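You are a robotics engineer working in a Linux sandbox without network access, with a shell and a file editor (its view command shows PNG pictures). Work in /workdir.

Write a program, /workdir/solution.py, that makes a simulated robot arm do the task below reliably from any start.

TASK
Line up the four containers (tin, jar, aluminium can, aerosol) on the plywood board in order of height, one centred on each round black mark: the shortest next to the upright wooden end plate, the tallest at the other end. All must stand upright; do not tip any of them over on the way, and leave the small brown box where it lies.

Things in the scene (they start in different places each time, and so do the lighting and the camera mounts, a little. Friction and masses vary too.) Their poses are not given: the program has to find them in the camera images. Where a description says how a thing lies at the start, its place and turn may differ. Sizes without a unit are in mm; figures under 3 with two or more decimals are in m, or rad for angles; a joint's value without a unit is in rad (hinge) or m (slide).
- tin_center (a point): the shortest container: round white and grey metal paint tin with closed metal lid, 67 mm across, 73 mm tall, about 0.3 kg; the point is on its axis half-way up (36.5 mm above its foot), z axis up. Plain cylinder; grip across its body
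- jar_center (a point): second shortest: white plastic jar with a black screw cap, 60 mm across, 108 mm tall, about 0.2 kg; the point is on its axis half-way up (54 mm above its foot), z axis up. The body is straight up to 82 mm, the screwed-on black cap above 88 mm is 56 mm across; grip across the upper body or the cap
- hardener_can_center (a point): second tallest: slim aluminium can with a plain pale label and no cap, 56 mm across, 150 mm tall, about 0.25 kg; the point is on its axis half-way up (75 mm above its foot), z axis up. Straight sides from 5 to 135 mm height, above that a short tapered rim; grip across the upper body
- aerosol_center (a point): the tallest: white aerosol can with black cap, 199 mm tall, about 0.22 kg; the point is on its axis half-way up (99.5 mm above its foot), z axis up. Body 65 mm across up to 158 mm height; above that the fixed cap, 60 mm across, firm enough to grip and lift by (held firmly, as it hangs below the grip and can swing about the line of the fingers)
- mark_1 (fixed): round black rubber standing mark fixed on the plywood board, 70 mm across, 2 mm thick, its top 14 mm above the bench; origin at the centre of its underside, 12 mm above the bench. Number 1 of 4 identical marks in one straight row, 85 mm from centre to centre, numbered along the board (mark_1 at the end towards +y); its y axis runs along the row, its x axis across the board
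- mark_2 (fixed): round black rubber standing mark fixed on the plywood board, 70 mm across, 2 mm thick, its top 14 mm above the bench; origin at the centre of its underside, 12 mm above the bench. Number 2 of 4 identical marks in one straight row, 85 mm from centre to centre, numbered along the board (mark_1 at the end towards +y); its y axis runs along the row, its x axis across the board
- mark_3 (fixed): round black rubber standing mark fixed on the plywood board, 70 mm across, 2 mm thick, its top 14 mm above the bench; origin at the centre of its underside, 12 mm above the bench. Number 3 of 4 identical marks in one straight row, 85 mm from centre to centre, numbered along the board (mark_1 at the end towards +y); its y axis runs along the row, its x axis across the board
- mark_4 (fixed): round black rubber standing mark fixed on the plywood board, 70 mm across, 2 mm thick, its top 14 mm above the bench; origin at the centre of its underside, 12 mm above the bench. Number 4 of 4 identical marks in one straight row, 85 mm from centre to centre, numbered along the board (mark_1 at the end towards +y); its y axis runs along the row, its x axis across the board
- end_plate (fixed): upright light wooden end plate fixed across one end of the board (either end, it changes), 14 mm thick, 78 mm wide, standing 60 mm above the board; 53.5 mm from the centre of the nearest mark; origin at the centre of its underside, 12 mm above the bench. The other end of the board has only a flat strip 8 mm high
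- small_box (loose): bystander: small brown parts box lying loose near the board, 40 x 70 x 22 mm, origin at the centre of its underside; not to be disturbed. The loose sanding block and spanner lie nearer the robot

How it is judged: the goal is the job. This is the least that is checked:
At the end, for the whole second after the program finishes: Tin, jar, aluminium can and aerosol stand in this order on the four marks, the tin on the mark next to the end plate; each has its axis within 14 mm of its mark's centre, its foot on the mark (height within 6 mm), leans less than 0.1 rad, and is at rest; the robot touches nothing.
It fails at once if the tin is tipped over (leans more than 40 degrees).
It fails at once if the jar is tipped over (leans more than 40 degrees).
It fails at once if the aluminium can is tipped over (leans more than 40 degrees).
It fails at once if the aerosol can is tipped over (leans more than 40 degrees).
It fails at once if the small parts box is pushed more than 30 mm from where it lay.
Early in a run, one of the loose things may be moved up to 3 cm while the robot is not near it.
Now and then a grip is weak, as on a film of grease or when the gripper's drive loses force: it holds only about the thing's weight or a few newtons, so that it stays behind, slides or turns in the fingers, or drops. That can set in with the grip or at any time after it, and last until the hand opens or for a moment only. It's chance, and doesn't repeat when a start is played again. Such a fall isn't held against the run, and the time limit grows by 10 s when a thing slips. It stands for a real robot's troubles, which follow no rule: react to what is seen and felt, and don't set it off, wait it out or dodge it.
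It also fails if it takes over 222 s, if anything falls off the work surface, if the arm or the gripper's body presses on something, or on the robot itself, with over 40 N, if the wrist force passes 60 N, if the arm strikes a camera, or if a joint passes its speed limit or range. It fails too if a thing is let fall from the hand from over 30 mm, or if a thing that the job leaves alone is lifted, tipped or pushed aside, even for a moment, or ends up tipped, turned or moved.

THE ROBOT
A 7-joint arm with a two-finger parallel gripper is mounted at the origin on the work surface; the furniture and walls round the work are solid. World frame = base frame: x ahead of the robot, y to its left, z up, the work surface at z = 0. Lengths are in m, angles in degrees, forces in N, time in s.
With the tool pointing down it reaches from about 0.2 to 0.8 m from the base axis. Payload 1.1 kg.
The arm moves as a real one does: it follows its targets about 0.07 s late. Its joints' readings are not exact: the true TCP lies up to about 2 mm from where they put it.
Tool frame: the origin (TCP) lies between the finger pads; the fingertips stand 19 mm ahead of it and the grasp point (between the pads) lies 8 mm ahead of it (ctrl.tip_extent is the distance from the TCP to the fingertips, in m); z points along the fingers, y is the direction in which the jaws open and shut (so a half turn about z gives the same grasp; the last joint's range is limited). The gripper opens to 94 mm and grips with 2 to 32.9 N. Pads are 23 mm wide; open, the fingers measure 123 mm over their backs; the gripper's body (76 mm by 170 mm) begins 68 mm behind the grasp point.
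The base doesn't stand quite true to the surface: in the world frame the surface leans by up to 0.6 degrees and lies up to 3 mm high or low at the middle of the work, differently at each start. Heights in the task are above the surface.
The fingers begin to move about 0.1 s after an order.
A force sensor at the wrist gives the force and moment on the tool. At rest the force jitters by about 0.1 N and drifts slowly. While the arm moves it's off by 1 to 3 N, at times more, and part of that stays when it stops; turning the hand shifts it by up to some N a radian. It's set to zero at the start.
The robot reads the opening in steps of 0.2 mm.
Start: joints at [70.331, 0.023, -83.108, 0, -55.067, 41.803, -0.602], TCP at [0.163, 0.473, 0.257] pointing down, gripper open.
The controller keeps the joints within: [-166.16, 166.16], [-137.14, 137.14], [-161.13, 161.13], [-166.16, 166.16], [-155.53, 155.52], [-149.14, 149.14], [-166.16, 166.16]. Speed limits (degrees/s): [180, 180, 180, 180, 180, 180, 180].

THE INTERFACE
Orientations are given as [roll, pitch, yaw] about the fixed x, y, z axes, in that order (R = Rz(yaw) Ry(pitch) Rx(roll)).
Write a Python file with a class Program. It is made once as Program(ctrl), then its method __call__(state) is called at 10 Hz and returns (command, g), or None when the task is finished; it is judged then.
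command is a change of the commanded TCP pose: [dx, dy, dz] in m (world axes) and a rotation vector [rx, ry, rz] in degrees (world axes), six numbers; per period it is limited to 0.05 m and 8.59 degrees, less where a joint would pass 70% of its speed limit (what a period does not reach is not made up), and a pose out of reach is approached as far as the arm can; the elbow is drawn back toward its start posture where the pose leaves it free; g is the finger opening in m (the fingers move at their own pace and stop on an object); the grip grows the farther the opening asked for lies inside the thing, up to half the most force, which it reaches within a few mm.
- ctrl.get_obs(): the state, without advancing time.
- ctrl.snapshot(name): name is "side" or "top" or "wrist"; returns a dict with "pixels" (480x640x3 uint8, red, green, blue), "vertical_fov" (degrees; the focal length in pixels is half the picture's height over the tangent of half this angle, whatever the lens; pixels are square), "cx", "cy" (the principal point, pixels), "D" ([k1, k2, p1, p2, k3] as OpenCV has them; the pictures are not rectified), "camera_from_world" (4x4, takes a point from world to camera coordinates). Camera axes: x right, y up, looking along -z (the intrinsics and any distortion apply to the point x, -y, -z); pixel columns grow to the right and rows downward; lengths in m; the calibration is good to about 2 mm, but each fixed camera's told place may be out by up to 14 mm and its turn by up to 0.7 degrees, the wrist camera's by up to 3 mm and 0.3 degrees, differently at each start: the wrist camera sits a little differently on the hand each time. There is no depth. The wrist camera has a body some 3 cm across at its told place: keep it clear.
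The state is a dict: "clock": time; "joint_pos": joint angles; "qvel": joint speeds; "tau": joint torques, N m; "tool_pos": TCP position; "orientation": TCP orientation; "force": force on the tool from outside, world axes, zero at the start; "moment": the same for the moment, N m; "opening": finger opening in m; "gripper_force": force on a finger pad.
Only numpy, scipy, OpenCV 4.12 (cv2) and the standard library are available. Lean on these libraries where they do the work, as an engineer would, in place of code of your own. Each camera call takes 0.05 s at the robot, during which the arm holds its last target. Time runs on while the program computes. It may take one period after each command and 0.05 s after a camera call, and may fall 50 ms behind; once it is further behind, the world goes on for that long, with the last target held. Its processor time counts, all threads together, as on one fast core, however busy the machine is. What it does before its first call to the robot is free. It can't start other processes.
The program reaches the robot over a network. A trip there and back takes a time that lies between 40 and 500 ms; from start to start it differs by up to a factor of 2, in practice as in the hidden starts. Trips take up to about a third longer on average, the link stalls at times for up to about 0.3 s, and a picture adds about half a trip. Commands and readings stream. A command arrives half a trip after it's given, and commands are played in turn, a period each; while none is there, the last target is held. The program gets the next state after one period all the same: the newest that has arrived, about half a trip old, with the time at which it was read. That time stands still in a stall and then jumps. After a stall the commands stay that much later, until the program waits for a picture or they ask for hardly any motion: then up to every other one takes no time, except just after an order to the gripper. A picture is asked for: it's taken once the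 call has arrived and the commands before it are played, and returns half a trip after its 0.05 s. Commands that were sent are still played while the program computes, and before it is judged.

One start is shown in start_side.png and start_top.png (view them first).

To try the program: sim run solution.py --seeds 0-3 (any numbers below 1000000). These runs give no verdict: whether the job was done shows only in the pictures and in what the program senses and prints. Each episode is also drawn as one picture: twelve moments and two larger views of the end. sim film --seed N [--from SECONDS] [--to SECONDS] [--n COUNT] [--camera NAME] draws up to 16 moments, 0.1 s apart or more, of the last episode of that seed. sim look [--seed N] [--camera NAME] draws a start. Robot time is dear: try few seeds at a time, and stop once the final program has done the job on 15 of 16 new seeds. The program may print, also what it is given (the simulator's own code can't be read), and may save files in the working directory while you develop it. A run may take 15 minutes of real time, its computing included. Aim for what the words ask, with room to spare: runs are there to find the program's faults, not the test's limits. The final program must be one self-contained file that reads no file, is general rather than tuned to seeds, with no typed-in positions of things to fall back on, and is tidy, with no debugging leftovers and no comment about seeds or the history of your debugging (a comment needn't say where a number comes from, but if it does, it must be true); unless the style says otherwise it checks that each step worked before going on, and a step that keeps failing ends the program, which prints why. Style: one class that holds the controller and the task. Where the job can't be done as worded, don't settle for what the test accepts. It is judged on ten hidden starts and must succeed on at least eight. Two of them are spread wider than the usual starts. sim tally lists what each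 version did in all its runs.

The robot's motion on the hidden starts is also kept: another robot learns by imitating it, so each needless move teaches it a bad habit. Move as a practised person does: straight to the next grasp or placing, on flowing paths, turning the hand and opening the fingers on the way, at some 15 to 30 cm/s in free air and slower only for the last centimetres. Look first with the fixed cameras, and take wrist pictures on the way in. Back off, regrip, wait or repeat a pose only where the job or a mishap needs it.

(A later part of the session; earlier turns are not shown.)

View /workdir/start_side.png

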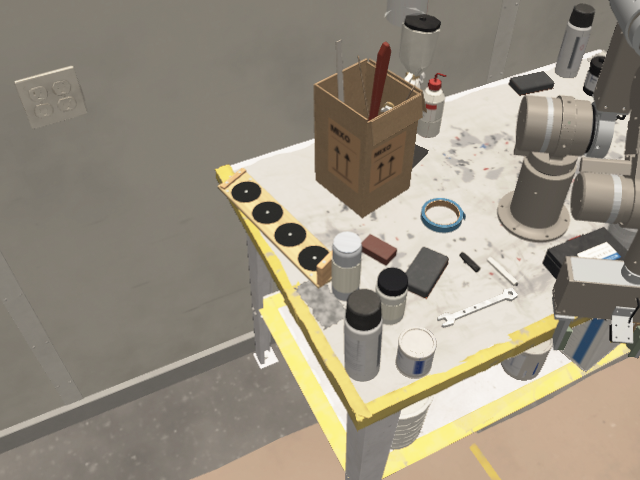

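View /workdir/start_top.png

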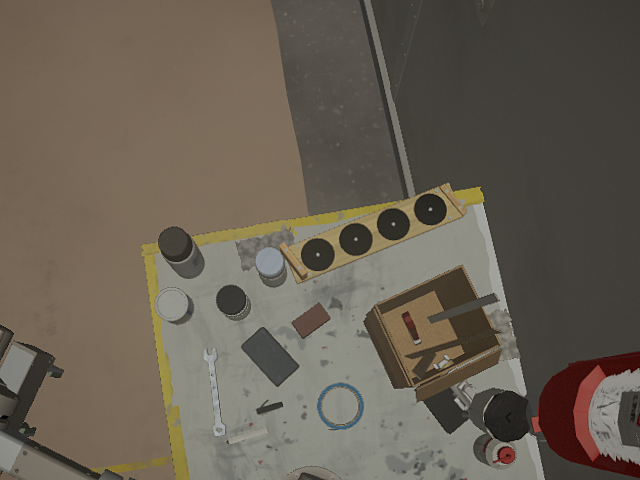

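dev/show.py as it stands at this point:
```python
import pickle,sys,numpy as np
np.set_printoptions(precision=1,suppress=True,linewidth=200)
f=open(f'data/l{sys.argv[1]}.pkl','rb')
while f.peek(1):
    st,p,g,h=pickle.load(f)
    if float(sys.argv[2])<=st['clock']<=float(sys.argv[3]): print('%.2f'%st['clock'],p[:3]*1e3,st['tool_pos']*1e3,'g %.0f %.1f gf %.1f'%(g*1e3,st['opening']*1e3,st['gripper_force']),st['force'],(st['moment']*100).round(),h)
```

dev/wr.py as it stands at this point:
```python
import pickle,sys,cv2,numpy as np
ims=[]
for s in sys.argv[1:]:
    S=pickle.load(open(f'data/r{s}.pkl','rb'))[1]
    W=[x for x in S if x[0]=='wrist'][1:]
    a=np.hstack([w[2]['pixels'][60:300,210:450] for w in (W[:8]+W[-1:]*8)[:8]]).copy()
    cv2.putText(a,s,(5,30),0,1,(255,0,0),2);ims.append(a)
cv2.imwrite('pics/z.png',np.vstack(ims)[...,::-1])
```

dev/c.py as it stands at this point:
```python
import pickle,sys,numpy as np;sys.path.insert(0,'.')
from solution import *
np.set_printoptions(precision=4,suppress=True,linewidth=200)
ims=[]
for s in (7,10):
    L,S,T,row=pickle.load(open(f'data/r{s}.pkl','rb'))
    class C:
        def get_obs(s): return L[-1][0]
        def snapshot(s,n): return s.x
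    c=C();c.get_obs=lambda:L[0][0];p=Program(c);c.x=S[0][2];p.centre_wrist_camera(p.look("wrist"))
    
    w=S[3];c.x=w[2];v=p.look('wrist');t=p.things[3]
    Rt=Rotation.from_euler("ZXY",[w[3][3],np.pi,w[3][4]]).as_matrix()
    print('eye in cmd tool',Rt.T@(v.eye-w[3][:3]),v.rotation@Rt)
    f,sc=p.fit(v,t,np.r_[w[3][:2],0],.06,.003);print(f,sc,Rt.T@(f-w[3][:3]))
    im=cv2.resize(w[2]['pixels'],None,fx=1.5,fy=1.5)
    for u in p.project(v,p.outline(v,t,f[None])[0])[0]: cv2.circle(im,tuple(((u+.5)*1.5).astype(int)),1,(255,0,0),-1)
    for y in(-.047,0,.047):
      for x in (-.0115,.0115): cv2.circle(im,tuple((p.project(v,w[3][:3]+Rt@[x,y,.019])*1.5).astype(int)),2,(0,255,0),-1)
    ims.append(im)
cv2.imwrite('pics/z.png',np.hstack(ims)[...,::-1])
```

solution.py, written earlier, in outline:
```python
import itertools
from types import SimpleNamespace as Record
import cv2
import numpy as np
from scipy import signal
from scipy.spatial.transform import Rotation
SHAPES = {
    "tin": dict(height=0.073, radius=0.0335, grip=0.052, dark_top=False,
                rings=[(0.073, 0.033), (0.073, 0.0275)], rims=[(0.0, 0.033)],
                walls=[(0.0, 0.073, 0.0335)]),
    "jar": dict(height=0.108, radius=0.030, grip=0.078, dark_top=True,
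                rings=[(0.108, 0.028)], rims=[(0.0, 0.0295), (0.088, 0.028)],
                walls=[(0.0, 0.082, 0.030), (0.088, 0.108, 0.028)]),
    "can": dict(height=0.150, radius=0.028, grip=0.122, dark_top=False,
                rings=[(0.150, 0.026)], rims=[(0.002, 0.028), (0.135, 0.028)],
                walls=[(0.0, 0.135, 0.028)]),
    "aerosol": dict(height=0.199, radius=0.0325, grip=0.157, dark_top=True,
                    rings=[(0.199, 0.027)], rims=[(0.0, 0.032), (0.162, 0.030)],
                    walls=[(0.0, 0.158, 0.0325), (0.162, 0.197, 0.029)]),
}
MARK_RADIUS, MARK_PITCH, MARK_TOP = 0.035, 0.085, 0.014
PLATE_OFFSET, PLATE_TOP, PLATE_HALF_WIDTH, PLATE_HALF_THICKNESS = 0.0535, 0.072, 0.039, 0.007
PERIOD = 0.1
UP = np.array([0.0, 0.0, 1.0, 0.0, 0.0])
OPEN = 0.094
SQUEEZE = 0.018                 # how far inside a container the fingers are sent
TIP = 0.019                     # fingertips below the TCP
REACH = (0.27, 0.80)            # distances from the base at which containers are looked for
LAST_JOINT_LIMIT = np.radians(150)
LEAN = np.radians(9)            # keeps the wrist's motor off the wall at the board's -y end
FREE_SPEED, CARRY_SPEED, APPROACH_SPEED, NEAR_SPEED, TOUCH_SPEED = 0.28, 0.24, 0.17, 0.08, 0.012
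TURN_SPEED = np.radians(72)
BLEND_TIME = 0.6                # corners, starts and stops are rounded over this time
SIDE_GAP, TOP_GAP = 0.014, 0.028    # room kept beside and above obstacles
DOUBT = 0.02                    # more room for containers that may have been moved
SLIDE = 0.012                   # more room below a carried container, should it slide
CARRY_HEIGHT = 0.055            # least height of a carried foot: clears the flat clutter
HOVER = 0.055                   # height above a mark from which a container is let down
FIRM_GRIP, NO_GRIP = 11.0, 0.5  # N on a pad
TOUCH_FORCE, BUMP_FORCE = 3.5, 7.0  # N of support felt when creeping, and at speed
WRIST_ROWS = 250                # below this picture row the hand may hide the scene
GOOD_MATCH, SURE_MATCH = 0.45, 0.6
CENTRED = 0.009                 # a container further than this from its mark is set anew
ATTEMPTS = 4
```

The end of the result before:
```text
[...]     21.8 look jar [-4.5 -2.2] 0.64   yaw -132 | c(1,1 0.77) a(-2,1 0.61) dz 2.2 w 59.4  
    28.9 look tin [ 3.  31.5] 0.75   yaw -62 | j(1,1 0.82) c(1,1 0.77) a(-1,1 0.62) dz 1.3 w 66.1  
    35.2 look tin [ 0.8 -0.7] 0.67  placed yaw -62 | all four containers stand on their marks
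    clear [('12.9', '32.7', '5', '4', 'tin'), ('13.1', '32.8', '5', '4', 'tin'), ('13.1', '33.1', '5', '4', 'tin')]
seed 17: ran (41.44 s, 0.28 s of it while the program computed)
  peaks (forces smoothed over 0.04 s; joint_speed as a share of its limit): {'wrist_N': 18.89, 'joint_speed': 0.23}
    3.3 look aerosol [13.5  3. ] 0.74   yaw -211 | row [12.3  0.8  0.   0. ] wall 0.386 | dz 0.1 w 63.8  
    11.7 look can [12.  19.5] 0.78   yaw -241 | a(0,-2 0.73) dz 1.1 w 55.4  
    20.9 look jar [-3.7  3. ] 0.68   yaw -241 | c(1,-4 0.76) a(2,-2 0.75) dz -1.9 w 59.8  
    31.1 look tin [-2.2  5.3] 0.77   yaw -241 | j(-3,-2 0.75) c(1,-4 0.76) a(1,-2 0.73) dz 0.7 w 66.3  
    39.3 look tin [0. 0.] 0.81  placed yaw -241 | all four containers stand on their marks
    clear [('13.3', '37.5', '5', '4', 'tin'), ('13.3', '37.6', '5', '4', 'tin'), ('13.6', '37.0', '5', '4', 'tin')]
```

```bash
cd /workdir; python3 dev/show.py 13 2.5 9.5; python3 dev/show.py 13 12 18|awk 'NR%3==0';  sim film --seed 13 --from 2.6 --to 5.6 --n 16 --camera wrist; sim film --seed 14 --from 3.2 --to 6.2 --n 16 --camera wrist; python3 dev/wr.py 13 14
```

View /workdir/pics/part_7_13.png

View /workdir/pics/part_8_14.png

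```text
2.51 [442.9 306.1 249. ] [395.1 333.8 252.1] g 94 94.0 gf 0.0 [-0.2 -1.   0.3] [ 6. -1. -1.] None
2.60 [444.2 305.4 249. ] [414.3 322.3 251.5] g 94 94.0 gf 0.0 [ 1.1 -0.2  1.5] [ 6. -2. -0.] None
2.70 [444.2 305.3 249. ] [429.5 312.8 251. ] g 94 94.0 gf 0.0 [ 2.3 -0.1 -0.5] [ 5. -3.  0.] None
2.81 [444.2 305.4 248.9] [437.7 307.5 250.7] g 94 94.0 gf 0.0 [ 0.6 -0.4  0.3] [ 5.  1. -0.] None
3.18 [443.5 306.5 247.9] [443.3 305.9 250. ] g 94 94.0 gf 0.0 [0.6 0.1 0.3] [ 7.  3. -0.] None
3.28 [441.1 309.9 244.1] [443.8 305.9 249.9] g 94 94.0 gf 0.0 [ 0.4 -0.1  0.2] [ 9.  3. -1.] None
3.38 [437.6 315.1 236. ] [444.  305.9 249.7] g 94 94.0 gf 0.0 [ 0.5 -0.   0.1] [ 8.  4. -0.] None
3.48 [434.5 319.6 223.3] [444.5 306.3 249.4] g 94 94.0 gf 0.0 [-0.   0.5  0.4] [ 8.  4. -2.] None
3.58 [433.  321.9 207.8] [445.6 308.2 248.4] g 94 94.0 gf 0.0 [ 1.5 -0.3  0.5] [ 4.  0. -1.] None
3.68 [432.7 322.3 191.5] [443.  313.5 241.3] g 94 94.0 gf 0.0 [ 0.3 -0.3  0.3] [ 7.  3. -1.] None
3.78 [432.7 322.3 177. ] [438.3 318.4 227.1] g 94 94.0 gf 0.0 [0.6 0.7 1.3] [ 9.  5. -1.] None
3.88 [432.7 322.3 166.1] [435.1 321.3 210.2] g 94 94.0 gf 0.0 [-0.  -0.2 -0.3] [ 9.  5. -1.] None
3.98 [432.7 322.3 160. ] [433.9 321.9 194.5] g 94 94.0 gf 0.0 [ 0.2 -0.8  0.9] [ 9.  3. -1.] None
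4.08 [432.7 322.3 157.6] [433.3 321.8 178.1] g 94 94.0 gf 0.0 [ 0.  -0.6 -1. ] [ 8.  2. -1.] None
4.18 [432.7 322.3 157. ] [433.1 321.8 166.9] g 94 94.0 gf 0.0 [ 0.6  0.6 -1.2] [ 9.  4. -2.] None
4.28 [432.7 322.3 157. ] [433.1 321.9 160.6] g 94 94.0 gf 0.0 [ 0.3 -0.5 -0.2] [10.  4. -3.] None
4.38 [432.7 322.3 157. ] [433.3 322.1 158.4] g 47 94.0 gf 0.0 [ 0.5 -0.3 -0. ] [ 8.  4. -1.] None
4.48 [432.7 322.3 157. ] [433.5 322.3 158.2] g 47 94.0 gf 0.0 [ 0.6 -0.4  0.3] [ 8.  3. -1.] None
4.58 [432.7 322.3 157. ] [433.4 322.5 158.1] g 47 94.0 gf 0.0 [ 0.5 -0.3  0.6] [ 8.  3. -2.] None
4.68 [432.7 322.3 157. ] [433.1 322.8 158. ] g 47 88.3 gf 0.0 [0.3 0.1 0.1] [ 9.  3. -0.] None
4.78 [432.7 322.3 157. ] [433.1 322.8 158.1] g 47 70.3 gf 0.0 [0.4 0.  0.1] [ 7.  4. -1.] None
4.88 [432.7 322.3 157. ] [433.2 323.  158.1] g 94 57.6 gf 14.7 [ 0.5 -0.1 -0.2] [ 9. -1. -3.] None
4.98 [432.7 322.3 157. ] [433.2 323.  158. ] g 94 57.6 gf 14.7 [ 0.8 -0.1  0.2] [ 6. -2. -1.] None
5.08 [432.7 322.3 157. ] [433.  323.2 158. ] g 94 50.1 gf 0.0 [ 0.2  0.4 -0. ] [13.  6. -1.] None
5.18 [432.7 322.3 157. ] [433.  323.1 158. ] g 94 52.5 gf 0.1 [0.3 0.2 0.2] [11.  7. -0.] None
5.28 [432.7 322.3 157.2] [433.  323.1 158. ] g 94 70.3 gf 0.2 [ 0.5  0.4 -0.2] [14.  4.  1.] None
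5.38 [432.7 322.3 159.9] [433.  323.1 158. ] g 94 88.7 gf 0.0 [ 0.5 -0.   0.3] [ 8.  4. -1.] None
5.48 [432.7 322.3 169.5] [433.1 323.2 158. ] g 94 93.3 gf 0.0 [0.3 0.2 0.2] [ 8.  4. -1.] None
5.58 [432.7 322.2 187.8] [433.  323.1 158. ] g 94 93.9 gf 0.0 [0.3 0.1 0.2] [ 8.  3. -2.] None
5.68 [433.5 320.8 211.4] [432.7 322.8 158. ] g 94 94.0 gf 0.0 [ 0.2  0.1 -0.2] [10.  1. -0.] None
5.78 [435.7 316.5 231.9] [430.1 320.3 160.9] g 94 94.0 gf 0.0 [ 1.3  0.5 -2.4] [ 9.  5. -2.] None
5.88 [438.7 310.8 243.9] [430.5 320.4 178. ] g 94 94.0 gf 0.0 [0.1 0.4 0.5] [ 9.  2. -0.] None
5.98 [441.  306.4 248.3] [432.  321.6 203.6] g 94 94.0 gf 0.0 [0.5 1.6 2.7] [ 8.  3. -2.] None
6.08 [441.9 304.7 249. ] [432.5 321.5 224.4] g 94 94.0 gf 0.0 [0.3 0.9 0.8] [10.  5. -2.] None
6.18 [442.  304.6 249. ] [435.5 316.7 240.8] g 94 94.0 gf 0.0 [1.3 0.9 1.3] [ 7.  3. -1.] None
6.28 [442.1 304.6 248.9] [438.7 310.8 247.3] g 94 94.0 gf 0.0 [1.3 0.1 0.9] [ 4.  2. -2.] None
6.65 [442.9 304.2 247.6] [441.4 305.6 248.9] g 94 94.0 gf 0.0 [ 0.6 -0.1 -0.1] [ 8.  4. -1.] None
6.75 [445.5 303.3 242.6] [441.8 305.1 249.2] g 94 94.0 gf 0.0 [ 0.4 -0.1  0. ] [ 7.  3. -1.] None
6.78 [448.9 302.  232.6] [441.8 305.1 249.2] g 94 94.0 gf 0.0 [ 0.4 -0.1 -0. ] [ 8.  4. -1.] None
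6.95 [451.7 301.  218.2] [442.3 304.3 249.3] g 94 94.0 gf 0.0 [ 0.   0.2 -0.2] [ 8.  2. -0.] None
7.05 [452.8 300.6 201.9] [442.5 304.1 249.3] g 94 94.0 gf 0.0 [ 0.4 -0.3  0.2] [10.  5. -0.] None
7.14 [452.9 300.6 185.9] [444.3 303.7 249.2] g 94 94.0 gf 0.0 [ 0.1 -0.1  0.1] [ 6.  6. -2.] None
7.25 [452.9 300.6 172.5] [449.8 304.1 243.9] g 94 94.0 gf 0.0 [-0.8  0.3  1.8] [8. 3. 0.] None
7.35 [452.9 300.6 163.4] [452.5 302.5 227.8] g 94 94.0 gf 0.0 [ 0.3 -2.   1.2] [ 7.  3. -0.] None
7.45 [452.9 300.6 158.8] [453.4 301.  208.3] g 94 94.0 gf 0.0 [ 0.1 -0.5  1.1] [ 9.  2. -1.] None
7.55 [452.9 300.6 157.2] [453.2 300.5 190.4] g 94 94.0 gf 0.0 [ 0.5 -0.   1.1] [ 7.  4. -1.] None
7.64 [452.9 300.6 157. ] [453.  300.4 176.8] g 94 94.0 gf 0.0 [-0.1 -0.5  0.1] [ 8.  2. -2.] None
7.75 [452.9 300.6 157. ] [452.8 300.4 165.4] g 47 94.0 gf 0.0 [0.8 0.  0.4] [ 9.  3. -2.] None
7.85 [452.9 300.6 157. ] [452.9 300.6 160. ] g 47 94.0 gf 0.0 [0.4 0.5 0.1] [8. 3. 0.] None
7.95 [452.9 300.6 157. ] [453.1 300.8 158.2] g 47 94.0 gf 0.0 [ 0.4 -0.2  0.1] [ 8.  3. -0.] None
8.04 [452.9 300.6 157. ] [453.3 301.  158. ] g 47 91.7 gf 0.0 [ 0.2 -0.1  0.3] [ 8.  3. -1.] None
8.15 [452.9 300.6 157. ] [453.3 301.  158. ] g 47 73.5 gf 0.0 [0.1 0.1 0.2] [9. 3. 1.] None
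8.25 [452.9 300.6 157.1] [453.3 301.  158. ] g 47 64.0 gf 16.4 [ 0.2  0.  -0.4] [11.  5. -1.] aerosol
8.35 [452.9 300.6 157.9] [453.3 301.  158. ] g 47 64.0 gf 16.4 [ 0.2  0.3 -0.1] [12.  6. -0.] aerosol
8.45 [452.9 300.6 162.2] [453.3 301.  158. ] g 47 64.0 gf 11.3 [0.3 0.2 0.1] [12.  7. -2.] aerosol
8.54 [452.9 300.6 173. ] [453.3 301.  158. ] g 47 64.0 gf 11.0 [0.4 0.2 0.1] [11.  7. -2.] aerosol
8.65 [452.9 300.6 190.7] [453.3 301.  158. ] g 47 64.0 gf 11.0 [0.3 0.3 0.1] [10.  5. -0.] aerosol
8.75 [452.9 300.5 213.1] [452.6 300.5 158. ] g 47 64.0 gf 11.0 [ 0.3 -0.1  0.5] [19. -1.  1.] aerosol
8.85 [453.1 299.7 236.6] [450.8 298.9 163. ] g 47 63.8 gf 16.4 [ 0.2  0.1 -3.1] [16.  7. -1.] aerosol
8.94 [453.8 295.5 258.7] [451.1 298.8 178.2] g 47 63.8 gf 16.4 [-1.   0.  -4.4] [13.  6. -3.] aerosol
9.04 [455.6 285.8 278.1] [452.8 300.  202.6] g 47 63.8 gf 16.4 [ 1.3  0.1 -2.4] [14.  1. -2.] aerosol
9.15 [458.2 271.  295.2] [453.1 300.2 229.1] g 47 63.8 gf 16.4 [-0.3 -1.6 -1.4] [13.  6. -0.] aerosol
9.25 [461.3 253.6 311.1] [453.5 297.8 251.6] g 47 63.8 gf 16.4 [ 0.5  0.7 -2.3] [18.  8. -2.] aerosol
9.35 [464.6 235.3 325.9] [454.7 290.  272. ] g 47 63.8 gf 16.4 [-1.   0.6 -2. ] [20. 10. -0.] aerosol
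9.45 [468.  216.  337.5] [457.4 275.7 290.7] g 47 63.8 gf 16.4 [ 0.3  0.8 -0.7] [15.  7. -0.] aerosol
12.33 [ 618.2 -187.3  215.6] [ 615.  -178.3  227. ] g 47 63.8 gf 16.4 [ 0.3 -0.  -2. ] [13.  6. -1.] aerosol
12.62 [ 622.  -198.1  201.7] [ 618.8 -185.4  217.8] g 47 63.8 gf 16.4 [ 0.2  0.1 -1.5] [14.  7. -1.] aerosol
12.93 [ 622.  -198.1  201.7] [ 622.7 -198.1  203.1] g 47 63.8 gf 16.4 [ 0.4 -0.1 -1.4] [13.  7. -1.] aerosol
13.23 [ 622.  -198.1  201.7] [ 622.8 -198.3  203. ] g 47 63.8 gf 16.4 [ 0.3 -0.2 -1.4] [15.  7. -0.] aerosol
13.53 [ 622.2 -198.4  201.6] [ 622.8 -198.3  203. ] g 47 63.8 gf 16.4 [ 0.4 -0.1 -1.4] [14.  8. -0.] aerosol
13.83 [ 622.8 -200.3  199.6] [ 622.8 -198.3  203. ] g 47 63.8 gf 16.4 [ 0.4 -0.3 -1.3] [15.  8.  1.] aerosol
14.13 [ 622.8 -200.4  196.1] [ 623.7 -199.   202.6] g 47 63.8 gf 16.4 [ 0.1 -0.4 -1.4] [13.  5.  0.] aerosol
14.43 [ 622.8 -200.4  192.5] [ 623.  -199.9  197. ] g 47 63.8 gf 16.4 [ 0.7  0.1 -2.1] [12.  5. -2.] aerosol
14.73 [ 622.8 -200.4  188.9] [ 623.1 -199.8  193.3] g 47 63.8 gf 16.4 [ 0.5 -0.1 -2.2] [11.  5. -1.] aerosol
15.03 [ 622.8 -200.4  185.3] [ 623.1 -199.8  189.7] g 47 63.8 gf 16.4 [ 0.2 -0.2 -2.1] [13.  7. -1.] aerosol
15.33 [ 622.8 -200.4  181.7] [ 623.1 -199.8  186.1] g 47 63.8 gf 16.4 [ 0.5  0.1 -1.7] [12.  7. -3.] aerosol
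15.62 [ 622.8 -200.4  178.1] [ 623.1 -199.7  182.6] g 47 63.8 gf 16.4 [ 0.3 -0.5 -2.2] [12.  6. -0.] aerosol
15.93 [ 622.8 -200.4  174.5] [ 623.1 -199.7  178.9] g 47 63.8 gf 16.4 [ 0.1  0.  -2.2] [13.  8. -1.] aerosol
16.23 [ 622.8 -200.4  170.9] [ 623.1 -199.6  175.3] g 47 63.8 gf 16.4 [ 0.5 -0.4 -2.4] [12.  6.  0.] aerosol
16.52 [ 622.8 -200.4  167.3] [ 623.1 -199.6  171.8] g 47 63.8 gf 16.4 [ 0.3  0.3 -2.1] [13.  6. -2.] aerosol
16.83 [ 622.8 -200.4  167.3] [ 623.9 -200.5  171.3] g 94 63.8 gf 16.4 [-1.7  1.1 10.3] [-16.  75. -13.] None
17.13 [ 622.8 -200.4  179.7] [ 623.3 -200.4  167.8] g 94 93.1 gf 0.0 [ 0.8 -0.2 -0.3] [ 8.  3. -3.] None
17.43 [ 625.5 -205.5  243.5] [ 620.5 -199.8  171. ] g 94 94.0 gf 0.0 [ 0.5 -0.3 -0.8] [11.  3. -1.] None
17.73 [ 631.9 -217.9  263. ] [ 625.2 -205.6  237.8] g 94 94.0 gf 0.0 [ 0.8 -0.5  0.6] [ 9.  5. -1.] None
picture: /workdir/pics/part_7_13.png
picture: /workdir/pics/part_8_14.png
```

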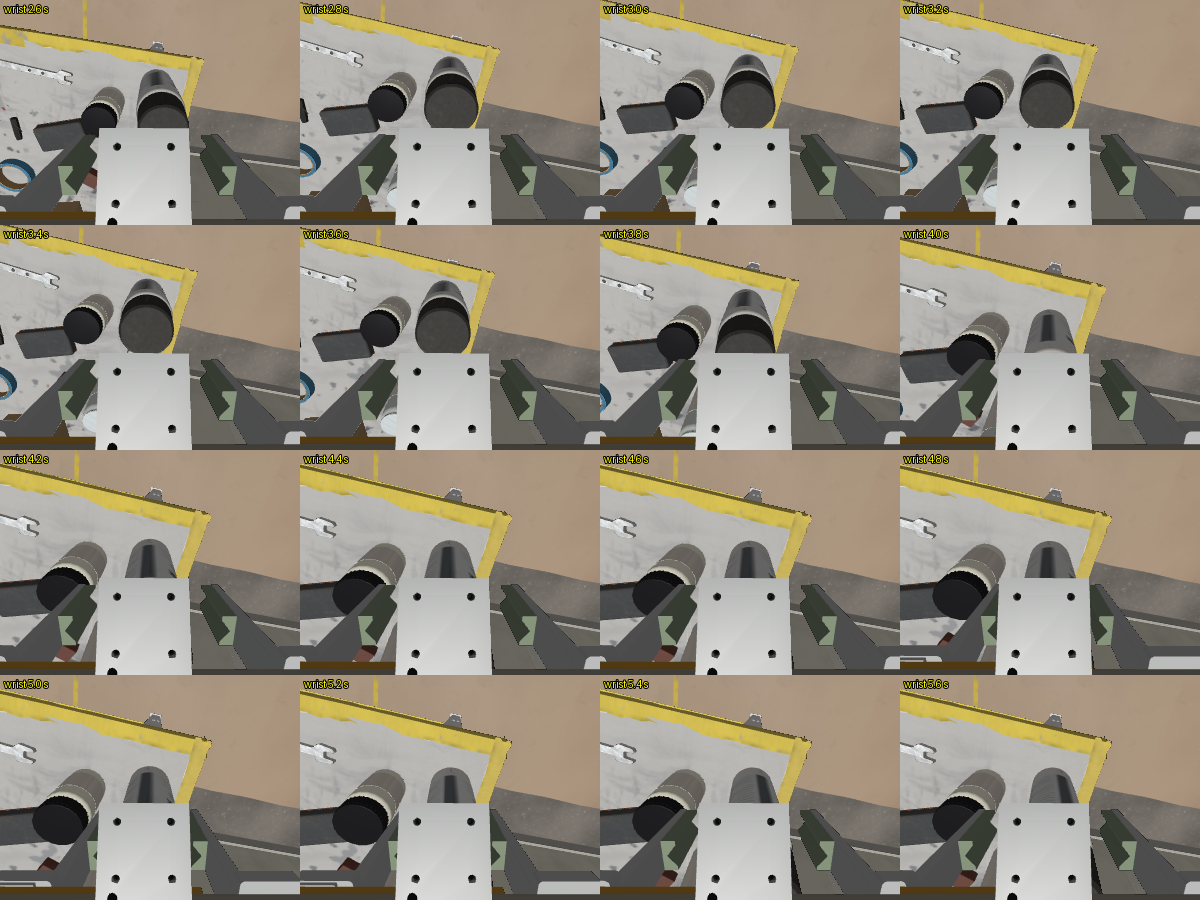

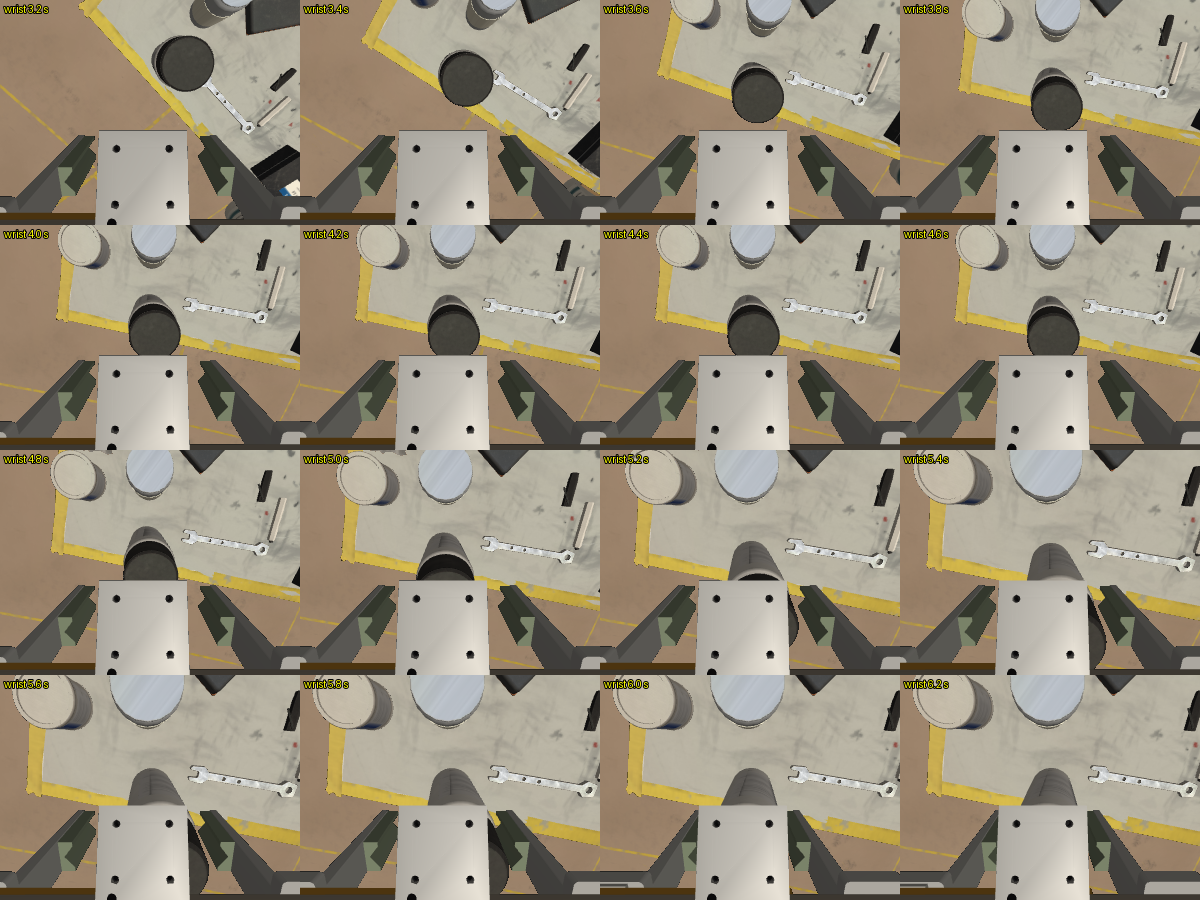

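```bash
cd /workdir; cat > dev/c.py <<'E'
import pickle,sys,numpy as np;sys.path.insert(0,'.')
from solution import *
np.set_printoptions(precision=4,suppress=True,linewidth=200)
rows=[]
for s in sys.argv[1:]:
    L,S,T,row=pickle.load(open(f'data/r{s}.pkl','rb'))
    class C:
        def get_obs(s): return L[0][0]
        def snapshot(s,n): return s.x
    c=C();p=Program(c);c.x=S[0][2];p.centre_wrist_camera(p.look('wrist'));print(p.wrist_shift);ims=[];t=p.things[3]
    W=[w for w in S[1:] if w[0]=='wrist']
    for k,w in enumerate(W[:4]):
        c.x=w[2];v=p.look('wrist');im=cv2.resize(np.clip(w[2]['pixels']*1.4,0,255).astype('u1'),None,fx=2,fy=2,interpolation=2)
        if w[4]: f=w[3][:3]-[0,0,t.grip]
        else: f,sc=p.fit(v,t,np.r_[w[3][:2],0.014*(k>0)],.06,.003)
        for u in p.project(v,p.outline(v,t,f[None])[0])[0]: cv2.circle(im,tuple(((u+.5)*2).astype(int)),1,(255,0,0),-1)
        ims.append(im[100:600,420:900])
    rows.append(np.hstack(ims))
cv2.imwrite('pics/z.png',np.vstack(rows)[...,::-1])
E
python3 dev/c.py 14 10 17; python3 dev/show.py 14 5.5 7.2;python3 dev/show.py 14 10 12
```

View /workdir/pics/z.png

```text
-0.0007499999999999955
0.0017500000000000068
0.0005000000000000056
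5.53 [324.  293.8 157. ] [324.3 293.6 158.4] g 47 94.0 gf 0.0 [ 0.3  0.  -0.3] [ 1. -0. -0.] None
5.61 [324.  293.8 157. ] [324.5 293.8 158.2] g 47 94.0 gf 0.0 [ 0.3 -0.2 -0.5] [ 3. -1. -1.] None
5.72 [324.  293.8 157. ] [324.6 293.9 158.2] g 47 94.0 gf 0.0 [ 0.2  0.1 -0.5] [ 2.  0. -0.] None
5.83 [324.  293.8 157. ] [324.5 293.8 158.1] g 47 84.3 gf 0.5 [-2.  -1.6  0.7] [-12.  30.   2.] None
5.92 [324.  293.8 157. ] [324.6 293.9 158.2] g 47 65.3 gf 0.3 [-0.8 -0.4  0.5] [-4. 14.  1.] None
6.02 [324.  293.8 157.1] [324.8 294.  158.2] g 47 64.0 gf 16.4 [ 0.1 -0.2 -0.5] [3. 0. 0.] aerosol
6.12 [324.  293.8 157.9] [324.7 294.  158.2] g 47 64.0 gf 16.4 [ 0.2 -0.1 -0.5] [ 2. -0.  1.] aerosol
6.22 [324.  293.8 162.2] [324.7 294.  158.2] g 47 64.0 gf 16.4 [ 0.2 -0.1 -0.6] [ 2. -0.  0.] aerosol
6.33 [324.  293.7 173. ] [324.7 294.  158.2] g 47 64.0 gf 16.4 [ 0.  -0.1  0.2] [3. 0. 1.] aerosol
6.42 [324.2 293.4 190.7] [324.7 294.  158.1] g 47 64.0 gf 16.5 [-0.4 -0.3  2.1] [1. 8. 0.] aerosol
6.53 [324.9 292.4 213. ] [324.6 293.9 158.1] g 47 64.0 gf 16.4 [1.3 0.5 0.8] [ 22. -34.  -0.] aerosol
6.62 [326.1 290.4 236.7] [322.8 292.3 159.2] g 47 64.0 gf 16.4 [ 0.7  0.6 -3.2] [-1. -0. -1.] aerosol
6.72 [327.8 287.7 260.5] [321.7 291.3 169.2] g 47 64.0 gf 16.4 [-0.7  0.7 -3.7] [-3. -0. -1.] aerosol
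6.82 [329.7 284.8 284.2] [323.  292.4 188.6] g 47 64.0 gf 16.4 [-0.4 -0.4 -4.7] [ 3. -6.  0.] aerosol
6.92 [331.8 281.5 307.4] [323.8 293.1 214.6] g 47 64.0 gf 16.4 [ 0.6  0.  -3.4] [ 0. -3. -0.] aerosol
7.03 [335.6 275.6 327.2] [324.5 292.2 238.7] g 47 64.0 gf 16.4 [-0.5  1.4 -2.9] [ 3. -1. -0.] aerosol
7.12 [342.4 264.8 340.1] [326.2 289.8 262.6] g 47 64.0 gf 16.4 [-0.3 -0.4 -2.8] [ 0. -1. -1.] aerosol
10.09 [505.3  -9.5 188.5] [502.4   6.2 215.2] g 47 64.0 gf 16.4 [ 0.6  0.5 -1.9] [ 1. -1. -1.] aerosol
10.19 [505.3  -9.6 183. ] [503.7  -1.2 207.3] g 47 64.0 gf 16.4 [-0.2  0.6 -3.1] [-2. -1.  1.] aerosol
10.29 [505.3  -9.6 178.8] [504.7  -6.7 199.7] g 47 64.0 gf 16.4 [-0.3  0.4 -2.3] [-4. -2. -1.] aerosol
10.38 [505.3  -9.6 176.1] [505.2  -9.  193.6] g 47 64.0 gf 16.4 [-0.8 -0.2 -2.6] [-3. -2. -1.] aerosol
10.49 [505.3  -9.6 174.5] [505.4  -9.6 187.3] g 47 64.0 gf 16.4 [-0.1 -0.3 -2.3] [-0. -2.  0.] aerosol
10.59 [505.3  -9.6 173.3] [505.3  -9.6 182.4] g 47 64.0 gf 16.4 [ 0.4  0.4 -1.8] [-0. -2.  0.] aerosol
10.69 [505.3  -9.6 172.1] [505.3  -9.6 178.6] g 47 64.0 gf 16.4 [-0.1  0.1 -2.3] [-0. -1. -1.] aerosol
10.79 [505.3  -9.6 170.9] [505.4  -9.6 176.3] g 47 64.0 gf 16.4 [ 0.1  0.5 -2.3] [-0. -2. -1.] aerosol
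10.89 [505.3  -9.6 169.7] [505.5  -9.6 175. ] g 47 64.0 gf 16.4 [-0.   0.7 -2.1] [-0. -1. -2.] aerosol
10.97 [505.3  -9.6 168.5] [505.6  -9.6 174.1] g 47 64.0 gf 16.4 [ 0.3  0.9 -2. ] [-0. -2. -1.] aerosol
11.09 [505.3  -9.6 168.5] [505.7  -9.6 173.7] g 94 64.0 gf 16.5 [-1.2 -0.1  4.8] [-12.  38.   0.] None
11.19 [505.3  -9.6 168.5] [505.7  -9.6 173.5] g 94 64.0 gf 16.6 [-2.8 -0.8 10.2] [-25.  72.   2.] None
11.29 [505.3  -9.6 168.5] [505.8  -9.7 173.4] g 94 64.0 gf 16.7 [-3.9 -1.5 14.9] [-35. 103.   3.] None
11.39 [505.3  -9.6 168.5] [505.9  -9.7 173.4] g 94 64.0 gf 16.7 [-4.7 -1.7 16.8] [-43. 119.   4.] None
11.49 [505.3  -9.6 168.7] [506.8  -9.6 170.9] g 94 75.0 gf 0.2 [-0.6 -0.1 -0.6] [-3.  4. -1.] None
11.59 [505.3  -9.6 171.4] [505.9  -9.6 169.2] g 94 90.7 gf 0.0 [ 0.1  0.3 -0.2] [ 1.  1. -1.] None
11.69 [505.3  -9.6 180.9] [505.8  -9.6 169.1] g 94 93.7 gf 0.0 [0.2 0.1 0. ] [ 2.  1. -1.] None
11.79 [505.3  -9.5 199.4] [505.9  -9.6 169.1] g 94 93.9 gf 0.0 [0.1 0.1 0. ] [ 1.  0. -1.] None
11.89 [504.4  -8.1 223. ] [505.8  -9.6 169.1] g 94 94.0 gf 0.0 [ 0.4  0.2 -0.1] [ 1. -2.  0.] None
11.99 [500.4  -1.9 243.4] [503.8  -9.5 169.6] g 94 94.0 gf 0.0 [-0.2 -0.1 -0.2] [ 1.  0. -1.] None
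```

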